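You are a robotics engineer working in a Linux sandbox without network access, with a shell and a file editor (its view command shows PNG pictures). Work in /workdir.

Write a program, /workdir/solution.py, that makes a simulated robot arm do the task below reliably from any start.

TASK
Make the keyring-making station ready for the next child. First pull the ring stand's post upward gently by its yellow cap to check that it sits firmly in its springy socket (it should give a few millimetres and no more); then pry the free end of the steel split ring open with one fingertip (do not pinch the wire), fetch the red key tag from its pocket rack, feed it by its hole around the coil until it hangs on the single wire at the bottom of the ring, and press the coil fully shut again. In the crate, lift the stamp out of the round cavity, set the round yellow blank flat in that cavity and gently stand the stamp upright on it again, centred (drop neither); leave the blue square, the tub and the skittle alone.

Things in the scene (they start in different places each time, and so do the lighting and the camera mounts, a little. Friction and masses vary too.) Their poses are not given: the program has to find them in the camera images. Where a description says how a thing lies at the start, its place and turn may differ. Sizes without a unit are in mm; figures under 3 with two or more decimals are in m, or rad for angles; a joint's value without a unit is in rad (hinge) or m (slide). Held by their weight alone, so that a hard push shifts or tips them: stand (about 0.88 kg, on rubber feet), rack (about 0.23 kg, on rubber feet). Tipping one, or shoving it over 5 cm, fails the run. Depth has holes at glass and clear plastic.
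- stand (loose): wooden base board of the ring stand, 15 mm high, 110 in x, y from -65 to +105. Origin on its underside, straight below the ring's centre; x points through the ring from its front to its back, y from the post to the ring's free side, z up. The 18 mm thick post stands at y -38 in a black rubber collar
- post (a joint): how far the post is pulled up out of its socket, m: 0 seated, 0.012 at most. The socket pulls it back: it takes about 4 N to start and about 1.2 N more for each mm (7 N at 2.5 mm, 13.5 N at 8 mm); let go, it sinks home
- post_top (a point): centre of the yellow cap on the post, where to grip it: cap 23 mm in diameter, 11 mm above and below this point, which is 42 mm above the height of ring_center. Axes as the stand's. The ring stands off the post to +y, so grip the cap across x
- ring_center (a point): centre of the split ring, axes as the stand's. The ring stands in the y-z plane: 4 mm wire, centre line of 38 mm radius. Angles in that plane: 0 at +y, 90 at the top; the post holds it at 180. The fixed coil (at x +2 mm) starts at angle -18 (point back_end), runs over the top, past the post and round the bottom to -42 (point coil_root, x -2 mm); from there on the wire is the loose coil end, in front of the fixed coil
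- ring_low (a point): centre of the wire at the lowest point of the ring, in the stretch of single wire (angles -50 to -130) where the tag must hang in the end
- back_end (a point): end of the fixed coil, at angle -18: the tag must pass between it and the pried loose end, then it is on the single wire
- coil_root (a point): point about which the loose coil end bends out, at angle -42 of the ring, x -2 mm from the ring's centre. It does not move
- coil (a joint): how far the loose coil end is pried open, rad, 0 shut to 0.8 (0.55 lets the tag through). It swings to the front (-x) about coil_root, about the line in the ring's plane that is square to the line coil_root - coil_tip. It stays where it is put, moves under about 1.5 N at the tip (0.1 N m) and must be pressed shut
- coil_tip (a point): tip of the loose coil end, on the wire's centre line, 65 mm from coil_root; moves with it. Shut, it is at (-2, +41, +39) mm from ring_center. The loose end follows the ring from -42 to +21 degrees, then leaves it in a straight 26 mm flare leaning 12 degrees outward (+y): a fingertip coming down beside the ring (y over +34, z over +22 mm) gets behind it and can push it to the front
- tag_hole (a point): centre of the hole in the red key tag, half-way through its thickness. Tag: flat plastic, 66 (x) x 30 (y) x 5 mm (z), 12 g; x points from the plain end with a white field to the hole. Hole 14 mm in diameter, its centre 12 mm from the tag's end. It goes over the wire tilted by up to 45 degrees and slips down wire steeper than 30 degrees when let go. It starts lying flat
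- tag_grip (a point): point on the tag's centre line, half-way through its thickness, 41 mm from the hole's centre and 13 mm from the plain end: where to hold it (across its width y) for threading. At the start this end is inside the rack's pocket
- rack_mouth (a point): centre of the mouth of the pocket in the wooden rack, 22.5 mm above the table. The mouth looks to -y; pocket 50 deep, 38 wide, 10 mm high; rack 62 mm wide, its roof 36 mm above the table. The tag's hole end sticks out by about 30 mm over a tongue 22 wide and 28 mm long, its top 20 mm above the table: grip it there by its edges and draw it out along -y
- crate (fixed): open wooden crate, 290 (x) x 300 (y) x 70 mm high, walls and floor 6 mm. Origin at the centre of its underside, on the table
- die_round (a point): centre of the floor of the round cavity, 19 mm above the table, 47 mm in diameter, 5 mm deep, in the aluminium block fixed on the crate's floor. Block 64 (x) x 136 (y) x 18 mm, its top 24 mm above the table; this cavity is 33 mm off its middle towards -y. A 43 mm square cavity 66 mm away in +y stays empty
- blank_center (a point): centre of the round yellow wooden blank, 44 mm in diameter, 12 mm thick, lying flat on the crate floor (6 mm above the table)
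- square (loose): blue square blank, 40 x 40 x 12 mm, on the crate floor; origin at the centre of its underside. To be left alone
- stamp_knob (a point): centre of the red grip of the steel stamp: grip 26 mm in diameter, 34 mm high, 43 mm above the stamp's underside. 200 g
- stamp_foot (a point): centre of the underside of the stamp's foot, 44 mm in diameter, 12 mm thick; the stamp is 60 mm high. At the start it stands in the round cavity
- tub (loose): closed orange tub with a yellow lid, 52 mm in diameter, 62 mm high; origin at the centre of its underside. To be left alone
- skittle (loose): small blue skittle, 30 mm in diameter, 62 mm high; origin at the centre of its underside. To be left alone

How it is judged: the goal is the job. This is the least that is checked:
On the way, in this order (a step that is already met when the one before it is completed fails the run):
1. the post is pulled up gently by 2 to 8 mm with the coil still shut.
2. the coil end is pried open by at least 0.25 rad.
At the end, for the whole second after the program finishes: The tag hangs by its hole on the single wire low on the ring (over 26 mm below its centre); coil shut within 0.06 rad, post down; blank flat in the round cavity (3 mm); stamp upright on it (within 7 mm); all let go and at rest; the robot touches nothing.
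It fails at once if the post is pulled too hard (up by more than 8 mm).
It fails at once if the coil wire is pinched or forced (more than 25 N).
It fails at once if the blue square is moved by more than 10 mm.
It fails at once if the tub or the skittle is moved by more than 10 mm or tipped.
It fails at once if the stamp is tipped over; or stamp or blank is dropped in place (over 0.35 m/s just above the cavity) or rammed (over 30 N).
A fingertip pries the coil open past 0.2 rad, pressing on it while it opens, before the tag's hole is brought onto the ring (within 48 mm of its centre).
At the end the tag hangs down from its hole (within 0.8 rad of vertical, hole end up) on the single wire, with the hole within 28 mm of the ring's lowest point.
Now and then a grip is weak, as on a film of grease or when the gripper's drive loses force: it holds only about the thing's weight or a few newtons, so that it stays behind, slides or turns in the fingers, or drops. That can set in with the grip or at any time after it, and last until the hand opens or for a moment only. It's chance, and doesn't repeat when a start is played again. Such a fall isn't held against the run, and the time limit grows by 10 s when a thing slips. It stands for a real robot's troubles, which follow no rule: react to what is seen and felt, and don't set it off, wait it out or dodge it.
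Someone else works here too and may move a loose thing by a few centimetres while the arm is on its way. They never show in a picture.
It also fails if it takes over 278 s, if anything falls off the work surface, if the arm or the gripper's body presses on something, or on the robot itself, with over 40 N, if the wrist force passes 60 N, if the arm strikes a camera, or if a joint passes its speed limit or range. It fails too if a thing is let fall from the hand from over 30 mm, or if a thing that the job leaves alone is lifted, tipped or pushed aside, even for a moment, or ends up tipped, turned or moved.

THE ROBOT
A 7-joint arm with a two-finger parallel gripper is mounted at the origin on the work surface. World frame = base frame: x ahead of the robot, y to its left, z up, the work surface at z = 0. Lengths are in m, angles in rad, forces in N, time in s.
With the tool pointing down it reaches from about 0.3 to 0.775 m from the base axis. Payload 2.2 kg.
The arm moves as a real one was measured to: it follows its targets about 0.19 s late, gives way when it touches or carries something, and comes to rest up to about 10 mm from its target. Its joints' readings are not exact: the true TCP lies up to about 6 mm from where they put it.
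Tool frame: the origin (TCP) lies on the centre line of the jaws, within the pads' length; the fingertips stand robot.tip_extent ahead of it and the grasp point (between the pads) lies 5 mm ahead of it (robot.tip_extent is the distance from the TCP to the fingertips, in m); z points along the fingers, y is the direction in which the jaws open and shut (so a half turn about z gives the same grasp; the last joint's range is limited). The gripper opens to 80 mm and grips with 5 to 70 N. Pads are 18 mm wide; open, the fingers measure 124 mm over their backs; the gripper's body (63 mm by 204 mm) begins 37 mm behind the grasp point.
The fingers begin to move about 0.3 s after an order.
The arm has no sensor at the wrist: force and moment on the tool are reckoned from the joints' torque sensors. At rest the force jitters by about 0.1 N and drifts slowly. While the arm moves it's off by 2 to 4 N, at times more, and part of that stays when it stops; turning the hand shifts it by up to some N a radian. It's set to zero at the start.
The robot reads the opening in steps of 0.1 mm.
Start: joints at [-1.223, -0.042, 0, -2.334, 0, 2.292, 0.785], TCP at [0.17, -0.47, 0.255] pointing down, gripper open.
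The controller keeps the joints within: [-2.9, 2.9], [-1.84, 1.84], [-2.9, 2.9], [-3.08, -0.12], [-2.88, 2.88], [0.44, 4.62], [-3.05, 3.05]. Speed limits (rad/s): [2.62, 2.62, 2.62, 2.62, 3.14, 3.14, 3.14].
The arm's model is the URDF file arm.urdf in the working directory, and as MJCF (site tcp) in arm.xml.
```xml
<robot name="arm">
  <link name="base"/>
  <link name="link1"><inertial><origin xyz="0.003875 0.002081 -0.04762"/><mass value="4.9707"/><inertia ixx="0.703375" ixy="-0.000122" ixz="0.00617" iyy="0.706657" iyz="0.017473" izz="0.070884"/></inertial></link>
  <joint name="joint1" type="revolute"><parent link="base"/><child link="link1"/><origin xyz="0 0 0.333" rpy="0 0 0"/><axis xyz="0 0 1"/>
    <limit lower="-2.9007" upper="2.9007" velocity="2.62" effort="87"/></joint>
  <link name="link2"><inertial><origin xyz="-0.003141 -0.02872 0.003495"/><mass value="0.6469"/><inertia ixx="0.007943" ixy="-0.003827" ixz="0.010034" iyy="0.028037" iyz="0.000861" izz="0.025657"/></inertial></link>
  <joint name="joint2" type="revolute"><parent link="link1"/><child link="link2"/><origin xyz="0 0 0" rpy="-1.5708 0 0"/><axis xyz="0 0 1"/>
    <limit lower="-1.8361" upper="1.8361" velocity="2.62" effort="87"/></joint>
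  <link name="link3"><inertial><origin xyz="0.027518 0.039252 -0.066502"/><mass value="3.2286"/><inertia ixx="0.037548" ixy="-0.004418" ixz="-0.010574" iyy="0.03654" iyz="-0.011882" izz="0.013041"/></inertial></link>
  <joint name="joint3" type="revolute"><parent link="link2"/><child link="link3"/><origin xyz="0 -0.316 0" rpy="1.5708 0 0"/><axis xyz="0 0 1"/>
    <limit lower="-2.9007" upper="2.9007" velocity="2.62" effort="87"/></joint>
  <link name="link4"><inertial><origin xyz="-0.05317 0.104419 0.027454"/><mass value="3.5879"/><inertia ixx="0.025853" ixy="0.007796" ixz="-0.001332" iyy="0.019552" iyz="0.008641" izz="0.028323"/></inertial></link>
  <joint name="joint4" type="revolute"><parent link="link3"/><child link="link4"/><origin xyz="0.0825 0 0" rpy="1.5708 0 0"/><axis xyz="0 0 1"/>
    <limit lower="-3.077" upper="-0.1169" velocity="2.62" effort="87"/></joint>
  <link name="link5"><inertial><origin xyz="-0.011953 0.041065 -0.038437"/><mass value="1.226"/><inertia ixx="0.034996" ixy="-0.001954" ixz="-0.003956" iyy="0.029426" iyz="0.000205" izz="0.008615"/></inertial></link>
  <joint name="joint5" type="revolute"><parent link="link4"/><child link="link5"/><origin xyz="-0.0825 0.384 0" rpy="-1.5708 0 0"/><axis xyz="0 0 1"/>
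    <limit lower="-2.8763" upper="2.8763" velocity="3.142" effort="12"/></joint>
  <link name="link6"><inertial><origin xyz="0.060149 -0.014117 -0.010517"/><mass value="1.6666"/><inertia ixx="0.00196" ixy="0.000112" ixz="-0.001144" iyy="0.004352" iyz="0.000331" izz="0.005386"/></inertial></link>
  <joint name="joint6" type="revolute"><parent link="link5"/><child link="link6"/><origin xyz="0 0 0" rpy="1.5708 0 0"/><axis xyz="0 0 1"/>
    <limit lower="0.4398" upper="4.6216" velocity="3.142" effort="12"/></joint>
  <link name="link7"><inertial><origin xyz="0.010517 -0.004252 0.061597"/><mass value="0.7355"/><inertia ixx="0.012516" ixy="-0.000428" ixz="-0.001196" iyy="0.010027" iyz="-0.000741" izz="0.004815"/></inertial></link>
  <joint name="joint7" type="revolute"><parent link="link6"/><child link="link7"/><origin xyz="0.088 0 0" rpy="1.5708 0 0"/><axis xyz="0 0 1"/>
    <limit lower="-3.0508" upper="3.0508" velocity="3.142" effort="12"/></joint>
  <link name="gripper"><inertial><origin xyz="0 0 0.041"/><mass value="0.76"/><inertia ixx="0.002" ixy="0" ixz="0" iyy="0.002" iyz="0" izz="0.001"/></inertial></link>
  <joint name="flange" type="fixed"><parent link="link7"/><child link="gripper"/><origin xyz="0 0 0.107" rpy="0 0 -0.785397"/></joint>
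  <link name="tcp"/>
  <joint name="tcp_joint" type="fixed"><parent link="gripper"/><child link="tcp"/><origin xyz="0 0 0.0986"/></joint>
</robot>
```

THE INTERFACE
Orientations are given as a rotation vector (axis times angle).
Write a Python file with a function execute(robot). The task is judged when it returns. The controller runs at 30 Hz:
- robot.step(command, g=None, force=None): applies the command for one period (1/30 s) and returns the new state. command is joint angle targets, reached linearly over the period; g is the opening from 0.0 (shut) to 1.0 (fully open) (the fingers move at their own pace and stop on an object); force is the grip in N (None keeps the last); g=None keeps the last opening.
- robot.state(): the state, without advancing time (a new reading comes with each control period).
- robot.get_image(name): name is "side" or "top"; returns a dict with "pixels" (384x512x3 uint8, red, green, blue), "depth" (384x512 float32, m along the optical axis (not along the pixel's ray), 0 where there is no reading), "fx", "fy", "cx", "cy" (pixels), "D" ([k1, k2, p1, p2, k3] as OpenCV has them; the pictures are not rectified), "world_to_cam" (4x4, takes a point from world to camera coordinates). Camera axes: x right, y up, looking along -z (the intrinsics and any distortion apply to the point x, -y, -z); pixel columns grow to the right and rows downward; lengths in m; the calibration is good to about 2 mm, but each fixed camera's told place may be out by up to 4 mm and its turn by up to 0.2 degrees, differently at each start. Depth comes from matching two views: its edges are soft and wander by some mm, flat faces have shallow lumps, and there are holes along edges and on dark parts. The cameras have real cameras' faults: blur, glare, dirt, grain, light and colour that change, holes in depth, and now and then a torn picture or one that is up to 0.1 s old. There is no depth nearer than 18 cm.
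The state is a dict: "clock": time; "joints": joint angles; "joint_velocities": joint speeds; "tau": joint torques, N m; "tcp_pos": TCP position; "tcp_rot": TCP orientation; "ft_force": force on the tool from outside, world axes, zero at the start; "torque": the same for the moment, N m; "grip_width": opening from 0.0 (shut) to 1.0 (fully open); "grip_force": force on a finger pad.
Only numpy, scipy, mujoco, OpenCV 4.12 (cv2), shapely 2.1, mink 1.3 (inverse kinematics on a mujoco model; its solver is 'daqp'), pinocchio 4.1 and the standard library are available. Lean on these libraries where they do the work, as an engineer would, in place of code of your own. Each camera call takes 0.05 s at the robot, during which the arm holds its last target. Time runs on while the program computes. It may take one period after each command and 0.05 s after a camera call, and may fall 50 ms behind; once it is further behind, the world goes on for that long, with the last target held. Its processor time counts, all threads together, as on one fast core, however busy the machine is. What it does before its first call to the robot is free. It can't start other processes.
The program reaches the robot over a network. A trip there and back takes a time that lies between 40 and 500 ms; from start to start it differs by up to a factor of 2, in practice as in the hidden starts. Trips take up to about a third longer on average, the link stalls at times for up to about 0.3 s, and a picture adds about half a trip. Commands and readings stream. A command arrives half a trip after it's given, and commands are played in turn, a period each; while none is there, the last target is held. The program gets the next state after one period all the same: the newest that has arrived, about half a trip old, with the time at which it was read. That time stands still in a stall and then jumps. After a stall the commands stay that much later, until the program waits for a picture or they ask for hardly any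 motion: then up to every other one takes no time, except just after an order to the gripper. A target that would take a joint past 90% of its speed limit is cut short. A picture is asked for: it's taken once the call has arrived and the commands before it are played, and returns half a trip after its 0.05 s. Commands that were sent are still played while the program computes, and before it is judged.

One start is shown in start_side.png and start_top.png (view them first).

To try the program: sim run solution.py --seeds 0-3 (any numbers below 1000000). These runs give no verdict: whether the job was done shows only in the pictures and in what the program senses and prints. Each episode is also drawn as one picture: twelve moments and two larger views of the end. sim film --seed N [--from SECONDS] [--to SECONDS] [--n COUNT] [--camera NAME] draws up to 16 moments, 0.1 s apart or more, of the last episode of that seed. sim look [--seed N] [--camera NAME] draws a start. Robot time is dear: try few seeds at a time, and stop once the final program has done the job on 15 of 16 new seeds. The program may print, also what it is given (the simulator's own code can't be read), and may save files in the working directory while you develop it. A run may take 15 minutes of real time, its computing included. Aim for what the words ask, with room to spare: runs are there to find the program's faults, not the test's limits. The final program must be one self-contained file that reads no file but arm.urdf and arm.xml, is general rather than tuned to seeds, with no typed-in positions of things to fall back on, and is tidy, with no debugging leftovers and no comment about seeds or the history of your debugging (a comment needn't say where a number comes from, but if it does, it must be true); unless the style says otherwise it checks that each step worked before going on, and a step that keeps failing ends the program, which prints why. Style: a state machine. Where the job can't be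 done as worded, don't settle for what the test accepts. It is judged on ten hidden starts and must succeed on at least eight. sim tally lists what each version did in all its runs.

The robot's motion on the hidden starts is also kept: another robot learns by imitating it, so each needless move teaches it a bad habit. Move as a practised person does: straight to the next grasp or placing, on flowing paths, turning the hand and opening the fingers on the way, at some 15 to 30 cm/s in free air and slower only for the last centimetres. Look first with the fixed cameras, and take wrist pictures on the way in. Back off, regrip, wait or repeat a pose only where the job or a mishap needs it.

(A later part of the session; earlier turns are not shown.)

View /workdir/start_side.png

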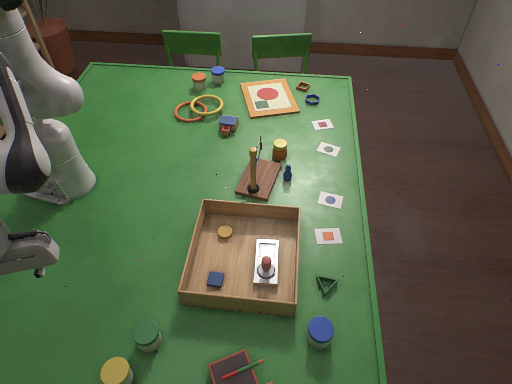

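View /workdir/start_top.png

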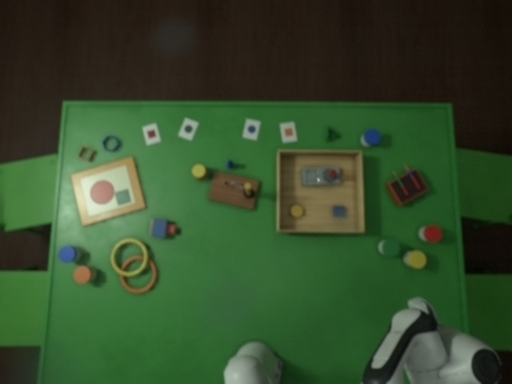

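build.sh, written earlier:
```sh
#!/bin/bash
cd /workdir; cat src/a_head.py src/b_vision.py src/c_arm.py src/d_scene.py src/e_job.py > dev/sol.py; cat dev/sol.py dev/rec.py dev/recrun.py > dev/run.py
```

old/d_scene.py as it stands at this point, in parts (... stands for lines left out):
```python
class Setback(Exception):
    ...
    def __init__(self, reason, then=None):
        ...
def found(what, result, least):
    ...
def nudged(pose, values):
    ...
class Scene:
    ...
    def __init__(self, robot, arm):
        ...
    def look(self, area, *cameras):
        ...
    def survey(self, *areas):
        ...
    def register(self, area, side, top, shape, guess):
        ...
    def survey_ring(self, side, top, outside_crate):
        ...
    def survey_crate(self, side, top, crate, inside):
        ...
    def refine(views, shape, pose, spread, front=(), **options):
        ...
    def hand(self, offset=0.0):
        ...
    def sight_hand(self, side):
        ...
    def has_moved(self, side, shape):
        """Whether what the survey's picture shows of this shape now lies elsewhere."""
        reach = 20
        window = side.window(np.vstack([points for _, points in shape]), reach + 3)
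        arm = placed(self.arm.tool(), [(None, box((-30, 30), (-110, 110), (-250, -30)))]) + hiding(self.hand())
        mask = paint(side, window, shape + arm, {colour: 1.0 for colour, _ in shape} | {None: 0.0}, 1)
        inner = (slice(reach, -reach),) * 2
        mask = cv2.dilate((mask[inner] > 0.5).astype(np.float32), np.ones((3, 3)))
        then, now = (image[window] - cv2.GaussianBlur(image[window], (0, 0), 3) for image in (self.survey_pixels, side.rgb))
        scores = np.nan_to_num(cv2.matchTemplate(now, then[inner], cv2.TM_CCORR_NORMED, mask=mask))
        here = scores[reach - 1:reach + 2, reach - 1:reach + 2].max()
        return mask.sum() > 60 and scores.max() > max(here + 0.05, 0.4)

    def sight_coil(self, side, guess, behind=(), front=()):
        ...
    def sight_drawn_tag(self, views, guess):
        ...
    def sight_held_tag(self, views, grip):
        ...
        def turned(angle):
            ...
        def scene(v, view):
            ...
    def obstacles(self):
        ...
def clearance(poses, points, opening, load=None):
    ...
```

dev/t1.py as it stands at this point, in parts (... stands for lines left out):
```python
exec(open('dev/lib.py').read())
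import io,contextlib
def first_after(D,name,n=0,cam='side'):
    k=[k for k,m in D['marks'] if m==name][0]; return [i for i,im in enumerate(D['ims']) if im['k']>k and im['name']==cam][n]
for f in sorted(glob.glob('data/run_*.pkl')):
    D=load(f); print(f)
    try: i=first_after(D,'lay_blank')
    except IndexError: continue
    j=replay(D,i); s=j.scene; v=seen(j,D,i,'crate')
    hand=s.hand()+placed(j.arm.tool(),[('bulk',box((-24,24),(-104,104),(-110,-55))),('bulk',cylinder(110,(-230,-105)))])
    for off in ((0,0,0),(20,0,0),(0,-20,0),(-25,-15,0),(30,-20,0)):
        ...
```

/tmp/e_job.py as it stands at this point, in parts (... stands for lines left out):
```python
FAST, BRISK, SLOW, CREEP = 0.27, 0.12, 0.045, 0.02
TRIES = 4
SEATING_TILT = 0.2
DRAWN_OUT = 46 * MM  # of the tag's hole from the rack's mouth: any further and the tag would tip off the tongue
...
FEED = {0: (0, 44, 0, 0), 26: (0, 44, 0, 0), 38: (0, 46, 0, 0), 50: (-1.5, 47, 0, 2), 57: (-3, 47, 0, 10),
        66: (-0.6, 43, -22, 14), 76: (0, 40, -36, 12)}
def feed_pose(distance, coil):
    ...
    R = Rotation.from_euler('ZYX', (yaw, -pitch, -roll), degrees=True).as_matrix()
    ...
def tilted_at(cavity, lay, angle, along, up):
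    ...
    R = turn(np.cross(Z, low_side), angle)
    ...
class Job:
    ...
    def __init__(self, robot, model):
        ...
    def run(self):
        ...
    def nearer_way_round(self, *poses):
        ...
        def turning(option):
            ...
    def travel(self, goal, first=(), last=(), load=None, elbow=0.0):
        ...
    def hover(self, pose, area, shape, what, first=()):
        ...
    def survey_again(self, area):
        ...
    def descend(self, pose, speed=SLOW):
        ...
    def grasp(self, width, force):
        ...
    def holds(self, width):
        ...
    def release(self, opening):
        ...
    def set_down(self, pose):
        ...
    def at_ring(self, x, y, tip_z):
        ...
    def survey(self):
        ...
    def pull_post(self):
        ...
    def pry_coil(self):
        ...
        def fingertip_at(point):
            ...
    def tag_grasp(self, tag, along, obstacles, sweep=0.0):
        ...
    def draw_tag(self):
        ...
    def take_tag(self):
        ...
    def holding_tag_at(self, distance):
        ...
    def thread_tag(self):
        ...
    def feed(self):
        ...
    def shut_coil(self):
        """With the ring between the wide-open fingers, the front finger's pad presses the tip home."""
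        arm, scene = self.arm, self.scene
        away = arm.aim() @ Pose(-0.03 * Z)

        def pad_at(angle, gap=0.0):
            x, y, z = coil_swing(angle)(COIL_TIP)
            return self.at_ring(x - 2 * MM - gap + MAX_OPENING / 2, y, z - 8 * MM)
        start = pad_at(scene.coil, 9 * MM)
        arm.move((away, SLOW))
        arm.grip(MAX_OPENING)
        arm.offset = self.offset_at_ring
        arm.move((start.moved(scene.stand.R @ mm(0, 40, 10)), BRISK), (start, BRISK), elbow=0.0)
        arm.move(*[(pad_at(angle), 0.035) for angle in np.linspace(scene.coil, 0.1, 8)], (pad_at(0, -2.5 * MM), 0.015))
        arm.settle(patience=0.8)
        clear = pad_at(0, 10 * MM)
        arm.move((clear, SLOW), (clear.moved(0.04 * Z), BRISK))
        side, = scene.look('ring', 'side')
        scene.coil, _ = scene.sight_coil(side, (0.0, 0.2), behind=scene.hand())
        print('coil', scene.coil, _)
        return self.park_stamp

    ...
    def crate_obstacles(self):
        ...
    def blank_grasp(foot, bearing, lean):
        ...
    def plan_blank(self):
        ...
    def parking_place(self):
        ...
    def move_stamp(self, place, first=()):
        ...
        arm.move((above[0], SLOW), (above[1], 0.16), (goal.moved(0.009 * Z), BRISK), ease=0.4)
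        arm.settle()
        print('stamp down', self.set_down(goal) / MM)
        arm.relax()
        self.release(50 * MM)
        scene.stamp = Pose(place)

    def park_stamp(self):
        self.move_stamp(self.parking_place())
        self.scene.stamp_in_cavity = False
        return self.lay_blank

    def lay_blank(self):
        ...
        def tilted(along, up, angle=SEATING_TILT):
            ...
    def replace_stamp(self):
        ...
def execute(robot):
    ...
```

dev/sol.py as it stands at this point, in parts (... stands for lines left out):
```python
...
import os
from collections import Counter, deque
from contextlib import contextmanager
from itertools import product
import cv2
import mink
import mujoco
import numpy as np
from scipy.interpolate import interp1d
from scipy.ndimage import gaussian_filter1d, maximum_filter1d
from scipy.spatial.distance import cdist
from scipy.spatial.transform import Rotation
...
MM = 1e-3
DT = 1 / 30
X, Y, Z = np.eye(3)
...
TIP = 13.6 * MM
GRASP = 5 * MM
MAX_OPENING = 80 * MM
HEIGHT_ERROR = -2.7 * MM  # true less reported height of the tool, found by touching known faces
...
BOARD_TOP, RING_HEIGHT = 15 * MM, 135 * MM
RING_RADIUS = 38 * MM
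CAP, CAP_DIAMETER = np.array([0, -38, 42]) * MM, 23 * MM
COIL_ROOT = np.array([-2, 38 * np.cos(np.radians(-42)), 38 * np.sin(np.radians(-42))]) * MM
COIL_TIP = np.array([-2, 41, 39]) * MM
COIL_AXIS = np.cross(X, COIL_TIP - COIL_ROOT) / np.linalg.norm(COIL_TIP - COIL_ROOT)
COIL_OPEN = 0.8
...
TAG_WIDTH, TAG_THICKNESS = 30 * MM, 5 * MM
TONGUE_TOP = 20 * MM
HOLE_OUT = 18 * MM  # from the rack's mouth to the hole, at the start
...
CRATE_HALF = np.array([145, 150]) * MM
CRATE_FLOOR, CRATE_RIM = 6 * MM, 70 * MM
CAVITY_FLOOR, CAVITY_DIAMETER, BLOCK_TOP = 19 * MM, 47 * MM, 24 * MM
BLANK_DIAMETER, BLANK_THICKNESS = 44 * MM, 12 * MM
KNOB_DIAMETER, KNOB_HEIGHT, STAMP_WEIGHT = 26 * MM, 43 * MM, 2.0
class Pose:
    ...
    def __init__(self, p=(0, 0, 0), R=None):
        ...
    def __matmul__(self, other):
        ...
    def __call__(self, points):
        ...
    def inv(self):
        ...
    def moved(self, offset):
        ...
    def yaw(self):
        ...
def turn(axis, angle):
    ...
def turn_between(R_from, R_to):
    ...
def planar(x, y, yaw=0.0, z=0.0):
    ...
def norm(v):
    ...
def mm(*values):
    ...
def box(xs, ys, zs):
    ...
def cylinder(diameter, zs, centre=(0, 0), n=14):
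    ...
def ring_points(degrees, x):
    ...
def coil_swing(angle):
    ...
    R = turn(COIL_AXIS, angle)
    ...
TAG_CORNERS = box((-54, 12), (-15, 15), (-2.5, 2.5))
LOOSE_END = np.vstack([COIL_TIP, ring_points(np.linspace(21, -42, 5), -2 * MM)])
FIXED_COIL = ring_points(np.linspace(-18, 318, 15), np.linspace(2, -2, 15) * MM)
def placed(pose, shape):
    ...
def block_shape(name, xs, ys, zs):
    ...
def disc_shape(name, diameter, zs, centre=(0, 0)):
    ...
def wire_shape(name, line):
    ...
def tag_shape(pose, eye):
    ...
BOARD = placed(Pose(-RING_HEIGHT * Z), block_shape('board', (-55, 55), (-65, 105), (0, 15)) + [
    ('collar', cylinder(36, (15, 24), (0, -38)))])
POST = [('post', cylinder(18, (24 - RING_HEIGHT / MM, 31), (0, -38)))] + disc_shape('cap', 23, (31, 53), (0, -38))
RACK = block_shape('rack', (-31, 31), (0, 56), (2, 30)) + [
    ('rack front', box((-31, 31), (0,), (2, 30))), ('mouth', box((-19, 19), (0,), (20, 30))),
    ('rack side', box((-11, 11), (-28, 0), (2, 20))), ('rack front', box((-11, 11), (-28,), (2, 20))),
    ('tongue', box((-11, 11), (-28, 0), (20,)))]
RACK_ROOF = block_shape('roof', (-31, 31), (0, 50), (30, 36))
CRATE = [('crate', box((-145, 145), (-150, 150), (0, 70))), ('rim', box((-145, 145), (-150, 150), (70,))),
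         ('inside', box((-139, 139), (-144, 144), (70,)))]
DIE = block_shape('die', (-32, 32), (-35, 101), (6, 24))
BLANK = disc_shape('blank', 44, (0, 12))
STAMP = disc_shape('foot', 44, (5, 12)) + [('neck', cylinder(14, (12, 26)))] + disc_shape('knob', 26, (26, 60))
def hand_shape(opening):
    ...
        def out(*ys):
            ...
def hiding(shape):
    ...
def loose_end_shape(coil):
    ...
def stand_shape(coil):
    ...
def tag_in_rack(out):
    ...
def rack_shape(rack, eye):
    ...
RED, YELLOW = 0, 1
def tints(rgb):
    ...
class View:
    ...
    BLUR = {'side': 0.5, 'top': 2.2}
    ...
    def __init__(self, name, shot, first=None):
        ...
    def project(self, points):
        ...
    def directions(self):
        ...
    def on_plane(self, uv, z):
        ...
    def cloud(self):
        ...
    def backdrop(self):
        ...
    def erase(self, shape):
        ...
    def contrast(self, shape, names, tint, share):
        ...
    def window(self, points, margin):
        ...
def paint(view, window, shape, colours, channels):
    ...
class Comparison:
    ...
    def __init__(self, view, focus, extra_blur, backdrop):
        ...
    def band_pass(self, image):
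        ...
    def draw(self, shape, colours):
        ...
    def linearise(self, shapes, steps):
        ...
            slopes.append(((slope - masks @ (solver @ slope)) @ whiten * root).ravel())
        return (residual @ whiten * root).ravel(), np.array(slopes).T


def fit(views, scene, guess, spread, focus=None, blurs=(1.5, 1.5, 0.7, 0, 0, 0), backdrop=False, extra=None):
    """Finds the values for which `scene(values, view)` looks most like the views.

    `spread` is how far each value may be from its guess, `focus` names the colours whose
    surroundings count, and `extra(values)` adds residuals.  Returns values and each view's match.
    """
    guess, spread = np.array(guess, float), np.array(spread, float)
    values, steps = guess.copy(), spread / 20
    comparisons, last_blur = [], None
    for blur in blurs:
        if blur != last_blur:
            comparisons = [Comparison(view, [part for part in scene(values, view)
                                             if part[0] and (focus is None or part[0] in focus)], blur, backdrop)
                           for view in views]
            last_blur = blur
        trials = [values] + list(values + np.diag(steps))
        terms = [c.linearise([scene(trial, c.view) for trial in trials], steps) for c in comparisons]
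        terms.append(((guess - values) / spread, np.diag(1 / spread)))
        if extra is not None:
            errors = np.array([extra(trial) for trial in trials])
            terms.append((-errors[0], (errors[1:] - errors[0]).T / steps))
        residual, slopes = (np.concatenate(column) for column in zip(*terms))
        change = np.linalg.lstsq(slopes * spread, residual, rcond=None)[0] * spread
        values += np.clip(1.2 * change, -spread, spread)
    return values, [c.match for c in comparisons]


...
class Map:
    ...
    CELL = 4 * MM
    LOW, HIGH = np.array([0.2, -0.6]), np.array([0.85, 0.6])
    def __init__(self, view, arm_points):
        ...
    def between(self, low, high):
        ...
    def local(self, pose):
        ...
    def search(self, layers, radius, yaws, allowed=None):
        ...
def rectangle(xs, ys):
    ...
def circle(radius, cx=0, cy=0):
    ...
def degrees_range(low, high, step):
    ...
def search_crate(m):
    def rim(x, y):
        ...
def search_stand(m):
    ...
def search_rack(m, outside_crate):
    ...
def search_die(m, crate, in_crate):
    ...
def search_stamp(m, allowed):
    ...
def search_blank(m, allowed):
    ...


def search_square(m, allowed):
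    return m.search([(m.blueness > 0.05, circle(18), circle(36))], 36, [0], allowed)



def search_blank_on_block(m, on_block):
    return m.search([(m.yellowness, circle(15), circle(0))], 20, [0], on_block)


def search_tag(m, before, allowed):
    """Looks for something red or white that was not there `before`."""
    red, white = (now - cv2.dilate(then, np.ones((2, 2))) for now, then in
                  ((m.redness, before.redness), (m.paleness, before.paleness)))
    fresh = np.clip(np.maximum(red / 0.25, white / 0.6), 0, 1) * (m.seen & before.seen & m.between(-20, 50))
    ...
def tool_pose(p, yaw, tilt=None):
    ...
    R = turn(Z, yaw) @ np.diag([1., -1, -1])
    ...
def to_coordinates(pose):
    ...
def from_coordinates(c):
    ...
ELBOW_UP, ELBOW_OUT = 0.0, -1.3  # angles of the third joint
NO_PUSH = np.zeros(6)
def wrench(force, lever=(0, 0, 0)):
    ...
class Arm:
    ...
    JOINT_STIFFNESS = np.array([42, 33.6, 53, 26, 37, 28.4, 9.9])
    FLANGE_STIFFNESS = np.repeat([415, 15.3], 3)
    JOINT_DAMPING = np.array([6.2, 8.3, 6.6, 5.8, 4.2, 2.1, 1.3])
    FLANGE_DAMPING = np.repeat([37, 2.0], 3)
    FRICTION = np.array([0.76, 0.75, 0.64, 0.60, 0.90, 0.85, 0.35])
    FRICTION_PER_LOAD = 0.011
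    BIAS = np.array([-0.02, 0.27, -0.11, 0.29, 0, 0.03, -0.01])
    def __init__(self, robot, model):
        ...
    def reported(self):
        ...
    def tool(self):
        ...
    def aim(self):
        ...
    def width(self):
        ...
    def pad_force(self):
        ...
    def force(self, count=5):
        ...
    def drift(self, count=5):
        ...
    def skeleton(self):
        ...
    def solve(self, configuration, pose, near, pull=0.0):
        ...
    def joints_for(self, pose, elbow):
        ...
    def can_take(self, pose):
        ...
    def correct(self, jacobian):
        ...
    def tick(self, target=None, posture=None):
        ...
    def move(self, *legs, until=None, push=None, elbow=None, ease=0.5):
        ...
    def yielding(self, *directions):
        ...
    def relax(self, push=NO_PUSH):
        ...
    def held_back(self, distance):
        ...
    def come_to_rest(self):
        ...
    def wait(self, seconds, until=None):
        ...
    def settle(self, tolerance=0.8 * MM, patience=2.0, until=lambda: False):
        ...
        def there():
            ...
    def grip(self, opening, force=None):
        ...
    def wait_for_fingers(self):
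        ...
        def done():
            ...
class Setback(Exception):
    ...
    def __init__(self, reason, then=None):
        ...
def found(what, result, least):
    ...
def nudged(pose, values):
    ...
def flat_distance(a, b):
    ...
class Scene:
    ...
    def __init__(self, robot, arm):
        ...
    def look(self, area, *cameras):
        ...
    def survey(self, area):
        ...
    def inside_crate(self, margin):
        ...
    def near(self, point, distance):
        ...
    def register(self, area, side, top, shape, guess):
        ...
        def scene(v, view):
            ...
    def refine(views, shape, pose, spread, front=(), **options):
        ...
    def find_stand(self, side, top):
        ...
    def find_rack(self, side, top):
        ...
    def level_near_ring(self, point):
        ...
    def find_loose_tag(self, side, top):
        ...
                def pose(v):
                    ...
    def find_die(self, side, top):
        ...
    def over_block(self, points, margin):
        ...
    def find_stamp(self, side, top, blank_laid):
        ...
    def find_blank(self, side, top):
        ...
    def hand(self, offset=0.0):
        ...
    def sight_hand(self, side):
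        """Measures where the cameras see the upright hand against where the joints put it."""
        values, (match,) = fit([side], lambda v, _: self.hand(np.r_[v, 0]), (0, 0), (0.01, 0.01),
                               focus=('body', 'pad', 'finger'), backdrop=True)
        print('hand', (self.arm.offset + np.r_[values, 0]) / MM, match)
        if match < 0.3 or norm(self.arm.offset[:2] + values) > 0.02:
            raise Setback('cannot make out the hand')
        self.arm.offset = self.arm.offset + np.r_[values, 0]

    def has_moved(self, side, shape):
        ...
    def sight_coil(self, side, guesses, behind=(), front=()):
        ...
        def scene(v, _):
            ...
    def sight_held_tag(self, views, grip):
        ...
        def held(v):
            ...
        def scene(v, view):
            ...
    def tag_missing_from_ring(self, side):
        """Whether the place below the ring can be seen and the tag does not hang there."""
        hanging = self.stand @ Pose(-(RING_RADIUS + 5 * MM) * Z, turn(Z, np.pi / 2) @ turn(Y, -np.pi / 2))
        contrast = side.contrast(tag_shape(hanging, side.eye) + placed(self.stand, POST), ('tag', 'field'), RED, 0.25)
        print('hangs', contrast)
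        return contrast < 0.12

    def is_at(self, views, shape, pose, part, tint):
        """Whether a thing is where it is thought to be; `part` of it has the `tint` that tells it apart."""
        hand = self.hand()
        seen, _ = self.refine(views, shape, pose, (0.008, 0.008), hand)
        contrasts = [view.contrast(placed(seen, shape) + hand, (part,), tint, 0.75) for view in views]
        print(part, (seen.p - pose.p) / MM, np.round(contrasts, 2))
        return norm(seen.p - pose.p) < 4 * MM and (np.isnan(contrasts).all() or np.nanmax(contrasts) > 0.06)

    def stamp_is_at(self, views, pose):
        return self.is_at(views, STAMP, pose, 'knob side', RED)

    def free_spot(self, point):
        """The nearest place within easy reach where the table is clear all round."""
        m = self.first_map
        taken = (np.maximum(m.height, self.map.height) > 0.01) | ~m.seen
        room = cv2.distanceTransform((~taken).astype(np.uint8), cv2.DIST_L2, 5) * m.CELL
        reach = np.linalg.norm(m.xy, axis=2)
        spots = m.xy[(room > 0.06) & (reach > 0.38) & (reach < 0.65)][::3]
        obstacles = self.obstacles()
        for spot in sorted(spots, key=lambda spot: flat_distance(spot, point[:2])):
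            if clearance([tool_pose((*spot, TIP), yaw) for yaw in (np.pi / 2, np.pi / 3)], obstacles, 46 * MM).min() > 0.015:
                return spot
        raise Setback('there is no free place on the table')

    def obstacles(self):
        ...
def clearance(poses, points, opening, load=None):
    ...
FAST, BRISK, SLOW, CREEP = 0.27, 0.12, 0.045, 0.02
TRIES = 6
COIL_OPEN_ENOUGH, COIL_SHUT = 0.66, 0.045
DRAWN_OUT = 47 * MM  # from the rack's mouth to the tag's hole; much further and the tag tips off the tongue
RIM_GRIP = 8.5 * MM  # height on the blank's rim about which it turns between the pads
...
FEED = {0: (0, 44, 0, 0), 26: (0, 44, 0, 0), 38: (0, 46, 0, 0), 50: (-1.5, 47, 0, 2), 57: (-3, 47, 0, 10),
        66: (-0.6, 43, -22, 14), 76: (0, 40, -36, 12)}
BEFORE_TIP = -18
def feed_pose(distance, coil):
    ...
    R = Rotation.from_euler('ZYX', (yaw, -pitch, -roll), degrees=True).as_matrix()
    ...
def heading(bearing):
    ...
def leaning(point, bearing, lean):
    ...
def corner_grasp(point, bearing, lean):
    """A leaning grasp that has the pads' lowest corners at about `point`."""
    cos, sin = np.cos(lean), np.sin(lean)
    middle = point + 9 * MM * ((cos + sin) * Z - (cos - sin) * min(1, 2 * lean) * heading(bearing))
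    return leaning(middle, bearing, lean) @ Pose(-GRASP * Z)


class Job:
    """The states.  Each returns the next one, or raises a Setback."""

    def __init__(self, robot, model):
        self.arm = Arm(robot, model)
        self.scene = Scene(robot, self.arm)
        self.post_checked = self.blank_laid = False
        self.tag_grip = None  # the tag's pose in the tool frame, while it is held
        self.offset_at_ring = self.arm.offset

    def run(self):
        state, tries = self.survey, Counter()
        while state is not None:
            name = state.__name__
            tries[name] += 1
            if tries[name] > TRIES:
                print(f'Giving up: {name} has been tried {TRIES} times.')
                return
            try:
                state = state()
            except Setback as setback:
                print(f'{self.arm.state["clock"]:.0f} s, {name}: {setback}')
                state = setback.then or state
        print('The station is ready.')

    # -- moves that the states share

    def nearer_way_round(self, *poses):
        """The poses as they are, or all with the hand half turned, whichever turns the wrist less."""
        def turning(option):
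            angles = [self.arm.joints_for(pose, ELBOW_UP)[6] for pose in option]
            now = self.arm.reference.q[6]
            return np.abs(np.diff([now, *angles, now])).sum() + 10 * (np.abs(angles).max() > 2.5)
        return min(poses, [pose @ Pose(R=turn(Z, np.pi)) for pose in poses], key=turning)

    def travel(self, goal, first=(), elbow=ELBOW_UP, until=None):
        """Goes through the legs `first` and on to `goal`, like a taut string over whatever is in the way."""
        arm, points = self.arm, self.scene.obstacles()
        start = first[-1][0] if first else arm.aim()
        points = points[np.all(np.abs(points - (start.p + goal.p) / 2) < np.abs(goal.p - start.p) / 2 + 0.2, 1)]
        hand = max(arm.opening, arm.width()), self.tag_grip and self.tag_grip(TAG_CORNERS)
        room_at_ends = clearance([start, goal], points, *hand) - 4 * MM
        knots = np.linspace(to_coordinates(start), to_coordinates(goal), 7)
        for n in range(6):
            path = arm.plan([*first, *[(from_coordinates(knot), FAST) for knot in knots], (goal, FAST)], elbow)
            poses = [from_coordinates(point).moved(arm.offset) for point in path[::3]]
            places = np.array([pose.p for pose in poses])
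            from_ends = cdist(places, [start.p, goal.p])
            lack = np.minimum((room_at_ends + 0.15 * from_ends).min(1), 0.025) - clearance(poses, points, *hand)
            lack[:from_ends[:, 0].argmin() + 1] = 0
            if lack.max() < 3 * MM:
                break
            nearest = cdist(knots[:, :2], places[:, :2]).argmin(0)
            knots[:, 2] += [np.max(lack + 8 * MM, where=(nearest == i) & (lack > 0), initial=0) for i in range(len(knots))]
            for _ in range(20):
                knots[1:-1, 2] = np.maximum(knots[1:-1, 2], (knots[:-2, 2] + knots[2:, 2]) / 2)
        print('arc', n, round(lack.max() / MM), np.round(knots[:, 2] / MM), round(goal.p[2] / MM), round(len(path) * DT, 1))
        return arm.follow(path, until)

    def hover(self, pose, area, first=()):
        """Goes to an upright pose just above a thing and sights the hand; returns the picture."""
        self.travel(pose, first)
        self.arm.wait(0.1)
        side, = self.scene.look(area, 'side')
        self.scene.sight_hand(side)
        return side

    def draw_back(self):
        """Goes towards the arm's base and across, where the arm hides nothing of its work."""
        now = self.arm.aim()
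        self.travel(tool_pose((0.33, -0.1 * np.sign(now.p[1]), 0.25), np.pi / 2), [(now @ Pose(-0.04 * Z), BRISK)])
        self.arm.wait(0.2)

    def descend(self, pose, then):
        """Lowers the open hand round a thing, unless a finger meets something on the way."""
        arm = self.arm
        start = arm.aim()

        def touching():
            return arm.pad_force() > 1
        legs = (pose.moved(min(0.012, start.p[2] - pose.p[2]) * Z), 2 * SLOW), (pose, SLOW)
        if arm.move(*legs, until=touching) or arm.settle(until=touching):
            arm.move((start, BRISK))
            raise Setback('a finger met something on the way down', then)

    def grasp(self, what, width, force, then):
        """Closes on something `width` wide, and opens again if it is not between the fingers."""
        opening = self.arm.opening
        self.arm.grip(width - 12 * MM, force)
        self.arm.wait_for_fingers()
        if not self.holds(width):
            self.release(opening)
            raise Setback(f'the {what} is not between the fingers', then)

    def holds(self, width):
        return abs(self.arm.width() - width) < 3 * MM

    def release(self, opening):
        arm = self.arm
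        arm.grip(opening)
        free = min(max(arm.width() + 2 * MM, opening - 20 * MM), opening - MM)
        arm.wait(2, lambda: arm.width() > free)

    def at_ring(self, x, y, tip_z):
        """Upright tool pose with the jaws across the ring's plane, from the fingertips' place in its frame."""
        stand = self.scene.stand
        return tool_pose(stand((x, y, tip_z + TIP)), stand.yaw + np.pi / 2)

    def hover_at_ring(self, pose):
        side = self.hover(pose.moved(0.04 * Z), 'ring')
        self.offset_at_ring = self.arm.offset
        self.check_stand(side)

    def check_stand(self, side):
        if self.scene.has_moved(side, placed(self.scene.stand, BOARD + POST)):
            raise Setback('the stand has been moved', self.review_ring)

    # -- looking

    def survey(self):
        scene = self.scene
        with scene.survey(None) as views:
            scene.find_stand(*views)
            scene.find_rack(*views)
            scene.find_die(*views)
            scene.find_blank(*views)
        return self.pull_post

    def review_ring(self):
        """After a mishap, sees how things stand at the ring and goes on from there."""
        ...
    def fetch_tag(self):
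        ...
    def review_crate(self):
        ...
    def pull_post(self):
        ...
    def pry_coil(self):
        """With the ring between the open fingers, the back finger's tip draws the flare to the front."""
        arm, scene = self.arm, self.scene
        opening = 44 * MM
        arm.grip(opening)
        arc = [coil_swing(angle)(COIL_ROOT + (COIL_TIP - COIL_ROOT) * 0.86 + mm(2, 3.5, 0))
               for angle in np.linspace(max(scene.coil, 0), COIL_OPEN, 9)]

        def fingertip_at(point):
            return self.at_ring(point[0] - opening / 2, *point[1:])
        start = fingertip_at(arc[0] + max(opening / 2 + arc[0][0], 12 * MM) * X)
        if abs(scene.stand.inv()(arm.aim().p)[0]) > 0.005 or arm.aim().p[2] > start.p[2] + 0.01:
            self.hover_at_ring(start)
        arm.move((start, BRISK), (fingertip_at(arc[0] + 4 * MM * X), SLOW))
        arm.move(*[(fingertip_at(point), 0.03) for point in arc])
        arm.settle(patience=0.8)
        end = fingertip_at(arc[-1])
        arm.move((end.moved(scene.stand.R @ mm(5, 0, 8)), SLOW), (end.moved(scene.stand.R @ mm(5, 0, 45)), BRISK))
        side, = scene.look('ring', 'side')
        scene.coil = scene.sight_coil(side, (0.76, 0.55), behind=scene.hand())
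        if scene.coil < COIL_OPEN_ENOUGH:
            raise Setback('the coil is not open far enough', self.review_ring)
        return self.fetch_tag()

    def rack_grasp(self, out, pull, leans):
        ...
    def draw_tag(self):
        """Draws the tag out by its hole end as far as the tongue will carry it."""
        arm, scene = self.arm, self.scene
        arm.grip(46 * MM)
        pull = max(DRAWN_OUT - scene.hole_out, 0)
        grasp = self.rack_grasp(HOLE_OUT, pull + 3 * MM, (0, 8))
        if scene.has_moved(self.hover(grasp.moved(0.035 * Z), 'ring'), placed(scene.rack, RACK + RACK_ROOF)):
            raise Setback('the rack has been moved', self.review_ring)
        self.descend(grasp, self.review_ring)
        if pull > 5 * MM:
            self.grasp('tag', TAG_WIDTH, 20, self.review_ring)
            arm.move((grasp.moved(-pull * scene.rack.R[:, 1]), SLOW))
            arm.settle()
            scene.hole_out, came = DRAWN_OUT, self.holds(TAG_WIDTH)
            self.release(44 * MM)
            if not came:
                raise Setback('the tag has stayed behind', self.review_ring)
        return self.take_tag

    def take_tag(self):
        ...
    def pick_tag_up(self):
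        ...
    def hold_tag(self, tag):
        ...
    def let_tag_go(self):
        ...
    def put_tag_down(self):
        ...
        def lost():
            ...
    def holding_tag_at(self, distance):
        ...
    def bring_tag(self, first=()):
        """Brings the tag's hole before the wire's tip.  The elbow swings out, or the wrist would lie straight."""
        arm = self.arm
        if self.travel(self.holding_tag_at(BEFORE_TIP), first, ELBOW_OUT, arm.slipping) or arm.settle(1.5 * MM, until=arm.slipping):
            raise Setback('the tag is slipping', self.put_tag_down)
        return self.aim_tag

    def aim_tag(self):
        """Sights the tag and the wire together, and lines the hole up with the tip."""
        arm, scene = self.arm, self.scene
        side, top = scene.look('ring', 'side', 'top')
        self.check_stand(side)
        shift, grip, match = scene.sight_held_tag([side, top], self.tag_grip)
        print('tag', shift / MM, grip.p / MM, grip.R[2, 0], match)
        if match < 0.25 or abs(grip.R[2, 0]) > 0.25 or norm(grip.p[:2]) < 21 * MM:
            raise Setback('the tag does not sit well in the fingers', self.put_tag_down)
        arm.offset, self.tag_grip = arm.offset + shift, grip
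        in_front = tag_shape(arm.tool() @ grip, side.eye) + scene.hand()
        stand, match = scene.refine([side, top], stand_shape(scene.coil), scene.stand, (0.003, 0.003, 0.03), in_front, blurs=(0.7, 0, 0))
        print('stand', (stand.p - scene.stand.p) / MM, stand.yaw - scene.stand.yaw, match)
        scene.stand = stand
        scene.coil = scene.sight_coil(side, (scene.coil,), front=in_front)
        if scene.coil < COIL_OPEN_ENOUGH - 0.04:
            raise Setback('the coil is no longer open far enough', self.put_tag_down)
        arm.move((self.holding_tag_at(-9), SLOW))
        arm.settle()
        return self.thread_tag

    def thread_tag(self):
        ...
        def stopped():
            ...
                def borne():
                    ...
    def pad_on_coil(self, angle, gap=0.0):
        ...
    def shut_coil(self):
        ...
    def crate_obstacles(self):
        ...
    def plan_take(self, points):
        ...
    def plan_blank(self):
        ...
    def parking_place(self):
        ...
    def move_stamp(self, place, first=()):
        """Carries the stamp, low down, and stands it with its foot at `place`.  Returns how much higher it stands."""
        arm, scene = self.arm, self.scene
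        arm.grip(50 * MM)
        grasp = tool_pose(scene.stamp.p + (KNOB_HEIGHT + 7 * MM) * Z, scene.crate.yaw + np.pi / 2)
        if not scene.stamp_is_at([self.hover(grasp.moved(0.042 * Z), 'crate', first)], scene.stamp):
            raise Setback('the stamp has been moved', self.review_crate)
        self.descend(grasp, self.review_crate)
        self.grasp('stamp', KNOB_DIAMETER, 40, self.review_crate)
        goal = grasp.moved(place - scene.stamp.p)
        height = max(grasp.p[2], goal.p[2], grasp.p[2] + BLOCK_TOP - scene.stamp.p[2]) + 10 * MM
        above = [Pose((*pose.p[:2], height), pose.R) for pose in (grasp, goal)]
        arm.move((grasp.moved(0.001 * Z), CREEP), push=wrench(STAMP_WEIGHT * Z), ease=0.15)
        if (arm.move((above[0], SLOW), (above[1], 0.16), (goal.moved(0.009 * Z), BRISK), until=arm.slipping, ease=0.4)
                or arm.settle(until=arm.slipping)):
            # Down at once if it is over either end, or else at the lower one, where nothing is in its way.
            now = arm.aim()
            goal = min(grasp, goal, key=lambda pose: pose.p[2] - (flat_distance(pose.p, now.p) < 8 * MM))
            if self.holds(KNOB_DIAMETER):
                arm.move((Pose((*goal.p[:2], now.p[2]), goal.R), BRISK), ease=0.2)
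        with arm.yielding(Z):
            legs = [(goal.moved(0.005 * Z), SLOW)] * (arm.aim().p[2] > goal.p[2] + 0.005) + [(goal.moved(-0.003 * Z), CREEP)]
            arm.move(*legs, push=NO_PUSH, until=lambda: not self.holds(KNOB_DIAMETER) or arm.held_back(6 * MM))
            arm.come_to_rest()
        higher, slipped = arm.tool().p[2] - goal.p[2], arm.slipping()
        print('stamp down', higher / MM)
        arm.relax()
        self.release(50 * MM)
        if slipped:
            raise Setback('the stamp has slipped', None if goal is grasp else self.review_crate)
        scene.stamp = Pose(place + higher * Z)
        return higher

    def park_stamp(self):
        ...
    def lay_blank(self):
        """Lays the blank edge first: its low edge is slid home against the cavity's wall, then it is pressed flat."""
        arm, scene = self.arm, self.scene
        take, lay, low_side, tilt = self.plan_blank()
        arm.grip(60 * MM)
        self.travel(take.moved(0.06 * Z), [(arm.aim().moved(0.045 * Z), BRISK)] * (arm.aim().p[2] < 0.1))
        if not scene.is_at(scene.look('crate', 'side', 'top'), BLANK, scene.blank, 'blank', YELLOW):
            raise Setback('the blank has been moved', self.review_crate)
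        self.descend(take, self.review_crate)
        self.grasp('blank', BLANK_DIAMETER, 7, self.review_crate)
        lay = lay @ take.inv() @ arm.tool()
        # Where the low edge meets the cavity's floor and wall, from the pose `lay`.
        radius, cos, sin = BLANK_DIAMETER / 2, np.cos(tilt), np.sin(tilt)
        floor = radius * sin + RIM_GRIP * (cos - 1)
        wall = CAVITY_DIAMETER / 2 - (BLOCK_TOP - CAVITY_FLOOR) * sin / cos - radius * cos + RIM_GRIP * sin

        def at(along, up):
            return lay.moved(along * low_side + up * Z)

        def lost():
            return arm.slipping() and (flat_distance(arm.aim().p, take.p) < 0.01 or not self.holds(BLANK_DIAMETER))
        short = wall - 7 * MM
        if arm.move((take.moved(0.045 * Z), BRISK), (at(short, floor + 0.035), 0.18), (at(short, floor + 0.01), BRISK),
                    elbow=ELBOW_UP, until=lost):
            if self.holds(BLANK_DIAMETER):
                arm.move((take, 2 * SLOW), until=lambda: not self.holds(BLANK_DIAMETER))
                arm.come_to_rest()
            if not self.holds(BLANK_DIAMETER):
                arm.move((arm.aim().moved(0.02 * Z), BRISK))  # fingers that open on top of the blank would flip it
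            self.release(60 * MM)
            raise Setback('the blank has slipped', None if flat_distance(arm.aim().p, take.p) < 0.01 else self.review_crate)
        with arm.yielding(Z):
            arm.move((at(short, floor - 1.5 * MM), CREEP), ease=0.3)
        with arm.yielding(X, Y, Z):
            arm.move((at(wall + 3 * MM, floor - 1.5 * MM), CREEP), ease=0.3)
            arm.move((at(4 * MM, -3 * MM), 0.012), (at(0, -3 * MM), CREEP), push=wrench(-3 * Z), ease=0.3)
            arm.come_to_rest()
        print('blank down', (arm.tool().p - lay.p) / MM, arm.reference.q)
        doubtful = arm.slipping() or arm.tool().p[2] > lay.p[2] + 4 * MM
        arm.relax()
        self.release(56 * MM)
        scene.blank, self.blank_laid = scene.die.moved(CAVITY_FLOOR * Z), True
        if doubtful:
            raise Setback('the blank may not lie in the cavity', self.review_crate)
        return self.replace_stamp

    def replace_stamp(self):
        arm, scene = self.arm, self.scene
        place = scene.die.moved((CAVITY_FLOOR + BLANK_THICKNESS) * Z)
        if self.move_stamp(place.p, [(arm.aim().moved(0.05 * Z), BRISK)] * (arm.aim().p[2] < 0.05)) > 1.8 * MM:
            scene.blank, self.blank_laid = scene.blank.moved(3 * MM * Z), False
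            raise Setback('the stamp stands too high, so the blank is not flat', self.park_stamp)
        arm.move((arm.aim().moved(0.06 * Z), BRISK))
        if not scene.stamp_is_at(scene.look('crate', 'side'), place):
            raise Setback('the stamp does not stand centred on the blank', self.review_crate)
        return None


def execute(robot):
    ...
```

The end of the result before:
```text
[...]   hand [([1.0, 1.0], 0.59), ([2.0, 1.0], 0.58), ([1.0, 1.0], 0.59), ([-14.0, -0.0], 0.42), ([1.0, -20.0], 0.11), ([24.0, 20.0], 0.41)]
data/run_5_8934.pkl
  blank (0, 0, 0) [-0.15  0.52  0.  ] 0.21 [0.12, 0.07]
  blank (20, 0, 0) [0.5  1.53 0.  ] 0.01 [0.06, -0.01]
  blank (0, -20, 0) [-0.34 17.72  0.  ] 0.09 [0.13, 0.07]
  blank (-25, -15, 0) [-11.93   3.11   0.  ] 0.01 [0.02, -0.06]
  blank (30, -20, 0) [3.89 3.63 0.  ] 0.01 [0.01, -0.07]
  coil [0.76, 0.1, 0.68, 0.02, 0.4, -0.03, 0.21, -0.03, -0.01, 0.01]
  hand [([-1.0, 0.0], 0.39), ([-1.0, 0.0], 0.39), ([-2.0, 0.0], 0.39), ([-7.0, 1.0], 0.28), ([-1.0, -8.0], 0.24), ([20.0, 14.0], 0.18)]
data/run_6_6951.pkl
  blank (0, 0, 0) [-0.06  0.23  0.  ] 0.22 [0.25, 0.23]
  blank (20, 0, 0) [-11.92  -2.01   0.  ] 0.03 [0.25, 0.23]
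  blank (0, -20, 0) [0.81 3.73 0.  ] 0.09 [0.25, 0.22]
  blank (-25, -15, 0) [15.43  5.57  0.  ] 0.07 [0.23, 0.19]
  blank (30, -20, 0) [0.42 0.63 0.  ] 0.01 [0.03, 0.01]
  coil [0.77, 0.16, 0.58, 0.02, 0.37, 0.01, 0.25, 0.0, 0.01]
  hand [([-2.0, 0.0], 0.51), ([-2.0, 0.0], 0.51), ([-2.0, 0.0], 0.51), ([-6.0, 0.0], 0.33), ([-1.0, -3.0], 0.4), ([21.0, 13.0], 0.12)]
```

```bash
cd /workdir && export OMP_NUM_THREADS=1 OPENBLAS_NUM_THREADS=1 && python - <<'E'
exec(open('dev/ed.py').read())
sub(S,"""        here = scores[reach - 1:reach + 2, reach - 1:reach + 2].max()
""","""        here = scores[reach - 1:reach + 2, reach - 1:reach + 2].max()
        print('moved?', shape[0][0], mask.sum(), round(here, 2), round(scores.max(), 2), round(np.sort(scores.ravel())[-40], 2))
""")
E
dev/build.sh; cat > dev/t1.py <<'E'
exec(open('dev/lib.py').read())
import io,contextlib
def first_after(D,name,n=0,cam='side'):
    k=[k for k,m in D['marks'] if m==name][0]; return [i for i,im in enumerate(D['ims']) if im['k']>k and im['name']==cam][n]
for f in sorted(glob.glob('data/run_*.pkl')):
    D=load(f); print(f)
    i=first_after(D,'lay_blank')
    j=replay(D,i); s=j.scene; v=seen(j,D,i,'crate')
    s.has_moved(v,placed(s.blank,BLANK))
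    for nm,shape in(('pull_post',lambda s:placed(s.stand,BOARD+POST)),('draw_tag',lambda s:placed(s.rack,RACK+RACK_ROOF))):
        i=first_after(D,nm); j=replay(D,i); s=j.scene; v=seen(j,D,i,'ring'); s.has_moved(v,shape(s))
    for i,area in ((first_after(D,'pull_post'),'ring'),(first_after(D,'park_stamp'),'crate'),(first_after(D,'draw_tag'),'ring')):
      out=[]
      for off in ((0,0,0),(14,0,0),(0,14,0),(-14,0,0),(0,-14,0),(12,12,0)):
        j=replay(D,i); s=j.scene; v=seen(j,D,i,area); j.arm.offset=D['ims'][i+1]['know']['offset']+mm(*off)
        vals,(m,)=fit([v], lambda q, _: s.hand(np.r_[q, 0]), (0, 0), (0.01, 0.01),focus=('body', 'pad', 'finger'), blurs=(3,3,1.5,1.5,.7,0,0,0),backdrop=True); out.append((np.round(vals*1e3+off[:2]).astype(int).tolist(),round(float(m),2)))
      print('  hand',out)
E
python dev/t1.py
```

```text
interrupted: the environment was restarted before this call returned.
```

Call bash:
```json
{"restart": true}
```

```bash
cd /workdir && nproc && ls solution.py; grep -n "print(" src/*.py | cut -c1-150; grep -n "extra\|self.survey_pixels\|def on_plane\|on_plane" src/*.py | cut -c1-140
```

```text
4
src/d_scene.py:110:        print('loose tag', middle.p, middle.yaw, score)
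src/d_scene.py:125:                print('   ', match, pose(values).p, pose(values).yaw)
src/d_scene.py:148:        print('stamp', guess.p, match)
src/d_scene.py:170:        print('hand', (self.arm.offset + np.r_[values, 0]) / MM, match)
src/d_scene.py:186:        print('moved?', shape[0][0], mask.sum(), round(here, 2), round(scores.max(), 2), round(np.sort(scores.ravel())[-40], 2))
src/d_scene.py:197:        print('coil', results)
src/d_scene.py:222:        print('hangs', contrast)
src/d_scene.py:230:        print(part, (seen.p - pose.p) / MM, np.round(contrasts, 2))
src/e_job.py:60:                print(f'Giving up: {name} has been tried {TRIES} times.')
src/e_job.py:65:                print(f'{self.arm.state["clock"]:.0f} s, {name}: {setback}')
src/e_job.py:67:        print('The station is ready.')
src/e_job.py:100:        print('arc', n, round(lack.max() / MM), np.round(knots[:, 2] / MM), round(goal.p[2] / MM), round(len(path) * DT, 1))
src/e_job.py:244:        print(f'The post gives {rise / MM:.1f} mm at about {force:.0f} N.')
src/e_job.py:393:        print('tag', shift / MM, grip.p / MM, grip.R[2, 0], match)
src/e_job.py:399:        print('stand', (stand.p - scene.stand.p) / MM, stand.yaw - scene.stand.yaw, match)
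src/e_job.py:520:                    print('blank', np.degrees([lean, tilt, bearing, turns[i]]), room[i])
src/e_job.py:538:        print('park', room[best], scene.crate.inv()(spots[best]))
src/e_job.py:574:        print('stamp down', higher / MM)
src/e_job.py:623:        print('blank down', (arm.tool().p - lay.p) / MM, arm.reference.q)
src/b_vision.py:46:    def on_plane(self, uv, z):
src/b_vision.py:121:    def __init__(self, view, focus, extra_blur, backdrop):
src/b_vision.py:122:        self.view, self.extra_blur = view, extra_blur
src/b_vision.py:123:        self.coarse = 2.0 + view.BLUR[view.name] + 2 * extra_blur
src/b_vision.py:124:        reach = 2 + int(round(1.5 * np.hypot(view.BLUR[view.name], extra_blur)))
src/b_vision.py:136:        if self.extra_blur > 0:
src/b_vision.py:137:            image = cv2.GaussianBlur(image, (0, 0), self.extra_blur)
src/b_vision.py:164:        root = np.sqrt(self.weight)[:, None] / (1 + 1.5 * np.hypot(self.view.BLUR[self.view.name], self.extra_blur))
src/b_vision.py:172:def fit(views, scene, guess, spread, focus=None, blurs=(1.5, 1.5, 0.7, 0, 0, 0), backdrop=False, extra=None):
src/b_vision.py:176:    surroundings count, and `extra(values)` adds residuals.  Returns values and each view's match.
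src/b_vision.py:190:        if extra is not None:
src/b_vision.py:191:            errors = np.array([extra(trial) for trial in trials])
src/d_scene.py:35:        self.map = self.first_map = self.survey_pixels = None
src/d_scene.py:61:        self.survey_pixels = side.rgb.copy()
src/d_scene.py:183:        then, now = (image[window] - cv2.GaussianBlur(image[window], (0, 0), 3) for image in (self.survey_pixels, side.rg
ls: cannot access 'solution.py': No such file or directory
```

```bash
cd /workdir && export OMP_NUM_THREADS=1 OPENBLAS_NUM_THREADS=1 && python - <<'E'
import re
exec(open('dev/ed.py').read())
for f,keys in ((S,["'loose tag'","'   '","'stamp'","'hand'","'moved\\?'","'coil'","'hangs'","part"]),(J,["'arc'","'tag'","'stand'","'blank'","'park'","'stamp down'","'blank down'"])):
    p='src/'+f; s=open(p).read()
    for k in keys: s=re.sub(r"(?m)^ *print\("+k+r",.*\n","",s)
    open(p,'w').write(s)
between(B,"    def on_plane","    def cloud","")
sub(B,", backdrop=False, extra=None):",", backdrop=False):")
sub(B,"""its guess, `focus` names the colours whose
    surroundings count, and `extra(values)` adds residuals.  Returns""","""its guess, and `focus` names the colours whose
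    surroundings count.  Returns""")
between(B,"        if extra is not None:","        residual, slopes =","")
sub(B,"\n\n\n\ndef search_blank_on_block","\n\n\ndef search_blank_on_block")
sub(S,"if match < 0.3 or norm(self.arm.offset","if match < 0.2 or norm(self.arm.offset")
between(S,"    def is_at(","    def free_spot",'''    def is_at(self, side, shape, pose, part, tint, share):
        """Whether a thing is where it is thought to be; a `share` of its `part` has the `tint` that tells it apart."""
        hand = self.hand()
        seen, _ = self.refine([side], shape, pose, (0.008, 0.008), hand)
        contrast = side.contrast(placed(seen, shape) + hand, (part,), tint, share)
        return norm(seen.p - pose.p) < 4 * MM and (np.isnan(contrast) or contrast > 0.06)

    def stamp_is_at(self, side, pose):
        return self.is_at(side, STAMP, pose, 'knob side', RED, 0.6)

    def blank_is_at(self, side, pose):
        return self.is_at(side, BLANK, pose, 'blank', YELLOW, 0.25)

''')
sub(J,"        for n in range(6):","        for _ in range(6):")
sub(J,"            for _ in range(20):\n                knots","            for _ in range(20):  # fills the dips\n                knots")
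sub(J,"        stand, match = scene.refine([side, top], stand_shape(scene.coil), scene.stand, (0.003, 0.003, 0.03), in_front, blurs=(0.7, 0, 0))\n        scene.stand = stand\n",
"        scene.stand, _ = scene.refine([side, top], stand_shape(scene.coil), scene.stand, (0.003, 0.003, 0.03), in_front,\n                                      blurs=(0.7, 0, 0))\n")
sub(J,"        self.offset_at_ring = self.arm.offset\n\n    def run","        self.offset_at_ring = self.arm.offset\n        self.doubted = {}  # by thing: the place at which it last seemed to be missing\n\n    def run")
between(J,"    def check_stand","    # -- looking",'''    def check_stand(self, side):
        stand = self.scene.stand
        if self.scene.has_moved(side, placed(stand, BOARD + POST)):
            self.doubt('stand', stand, self.review_ring)

    def doubt(self, what, pose, review):
        """Asks for a clear look at a thing that seems to have moved, unless such a look has just shown it here."""
        if what not in self.doubted or flat_distance(self.doubted[what], pose.p) > 3 * MM:
            self.doubted[what] = pose.p
            raise Setback(f'the {what} seems to have been moved', review)

''')
sub(J,"raise Setback('the rack has been moved', self.review_ring)","self.doubt('rack', scene.rack, self.review_ring)")
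sub(J,"raise Setback('the stamp has been moved', self.review_crate)","self.doubt('stamp', scene.stamp, self.review_crate)")
sub(J,"raise Setback('the blank has been moved', self.review_crate)","self.doubt('blank', scene.blank, self.review_crate)")
sub(J,"[self.hover(grasp.moved(0.042 * Z), 'crate', self.way_up())]","self.hover(grasp.moved(0.042 * Z), 'crate', self.way_up())")
sub(J,"take.moved(0.06 * Z), self.way_up()","take.moved(0.085 * Z), self.way_up()")
sub(J,"scene.is_at(scene.look('crate', 'side', 'top'), BLANK, scene.blank, 'blank', YELLOW)","scene.blank_is_at(*scene.look('crate', 'side'), scene.blank)")
sub(J,"scene.stamp_is_at(scene.look('crate', 'side'), place)","scene.stamp_is_at(*scene.look('crate', 'side'), place)")
sub(J,"(0.76, 0.55), behind","(0.76, 0.58, 0.4), behind")
sub(J,"        if self.travel(self.holding_tag_at(BEFORE_TIP), first, ELBOW_OUT, arm.slipping) or arm.settle(1.5 * MM, until=arm.slipping):",
"        if (self.travel(self.holding_tag_at(BEFORE_TIP), first, ELBOW_OUT, arm.slipping)\n                or arm.settle(1.5 * MM, until=arm.slipping)):")
sub(J,"            raise Setback('the blank has slipped', None if flat_distance(arm.aim().p, take.p) < 0.01 else self.review_crate)",
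"            put_back = flat_distance(arm.aim().p, take.p) < 0.01\n            raise Setback('the blank has slipped', None if put_back else self.review_crate)")
E
dev/build.sh; cp dev/sol.py solution.py; python -m py_compile solution.py && grep -n "print(" solution.py | cut -c1-130; timeout 200 sim run solution.py --seeds 200-203 | cut -c1-170
```

```text
1124:                print(f'Giving up: {name} has been tried {TRIES} times.')
1129:                print(f'{self.arm.state["clock"]:.0f} s, {name}: {setback}')
1131:        print('The station is ready.')
1314:        print(f'The post gives {rise / MM:.1f} mm at about {force:.0f} N.')
seed 200: ran (83.43 s, 1.93 s of it while the program computed)
  peaks (forces smoothed over 0.04 s; joint_speed as a share of its limit): {'wrist_N': 7.33, 'joint_speed': 0.38}
  printed:
    The post gives 3.5 mm at about 8 N.
    The station is ready.
seed 201: ran (87.32 s, 1.72 s of it while the program computed)
  peaks (forces smoothed over 0.04 s; joint_speed as a share of its limit): {'wrist_N': 7.35, 'joint_speed': 0.38}
  printed:
    The post gives 3.4 mm at about 8 N.
    The station is ready.
seed 202: ran (94.86 s, 1.97 s of it while the program computed)
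  peaks (forces smoothed over 0.04 s; joint_speed as a share of its limit): {'wrist_N': 7.2, 'joint_speed': 0.38}
  printed:
    The post gives 3.4 mm at about 8 N.
    76 s, replace_stamp: the stamp has slipped
    82 s, replace_stamp: the stamp has slipped
    The station is ready.
seed 203: ran (64.96 s, 3.45 s of it while the program computed)
  peaks (forces smoothed over 0.04 s; joint_speed as a share of its limit): {'wrist_N': 7.35, 'joint_speed': 0.38}
  printed:
    The post gives 3.5 mm at about 8 N.
    47 s, park_stamp: there is no room for the hand at the cavity
    50 s, park_stamp: there is no room for the hand at the cavity
    52 s, park_stamp: there is no room for the hand at the cavity
    55 s, park_stamp: there is no room for the hand at the blank
    58 s, park_stamp: there is no room for the hand at the cavity
    61 s, park_stamp: there is no room for the hand at the cavity
    Giving up: park_stamp has been tried 6 times.
seed 200 drawn, picture: /workdir/pics/film_25_200.png
seed 201 drawn, picture: /workdir/pics/film_25_201.png
seed 202 drawn, picture: /workdir/pics/film_25_202.png
seed 203 drawn, picture: /workdir/pics/film_25_203.png
4 run
```

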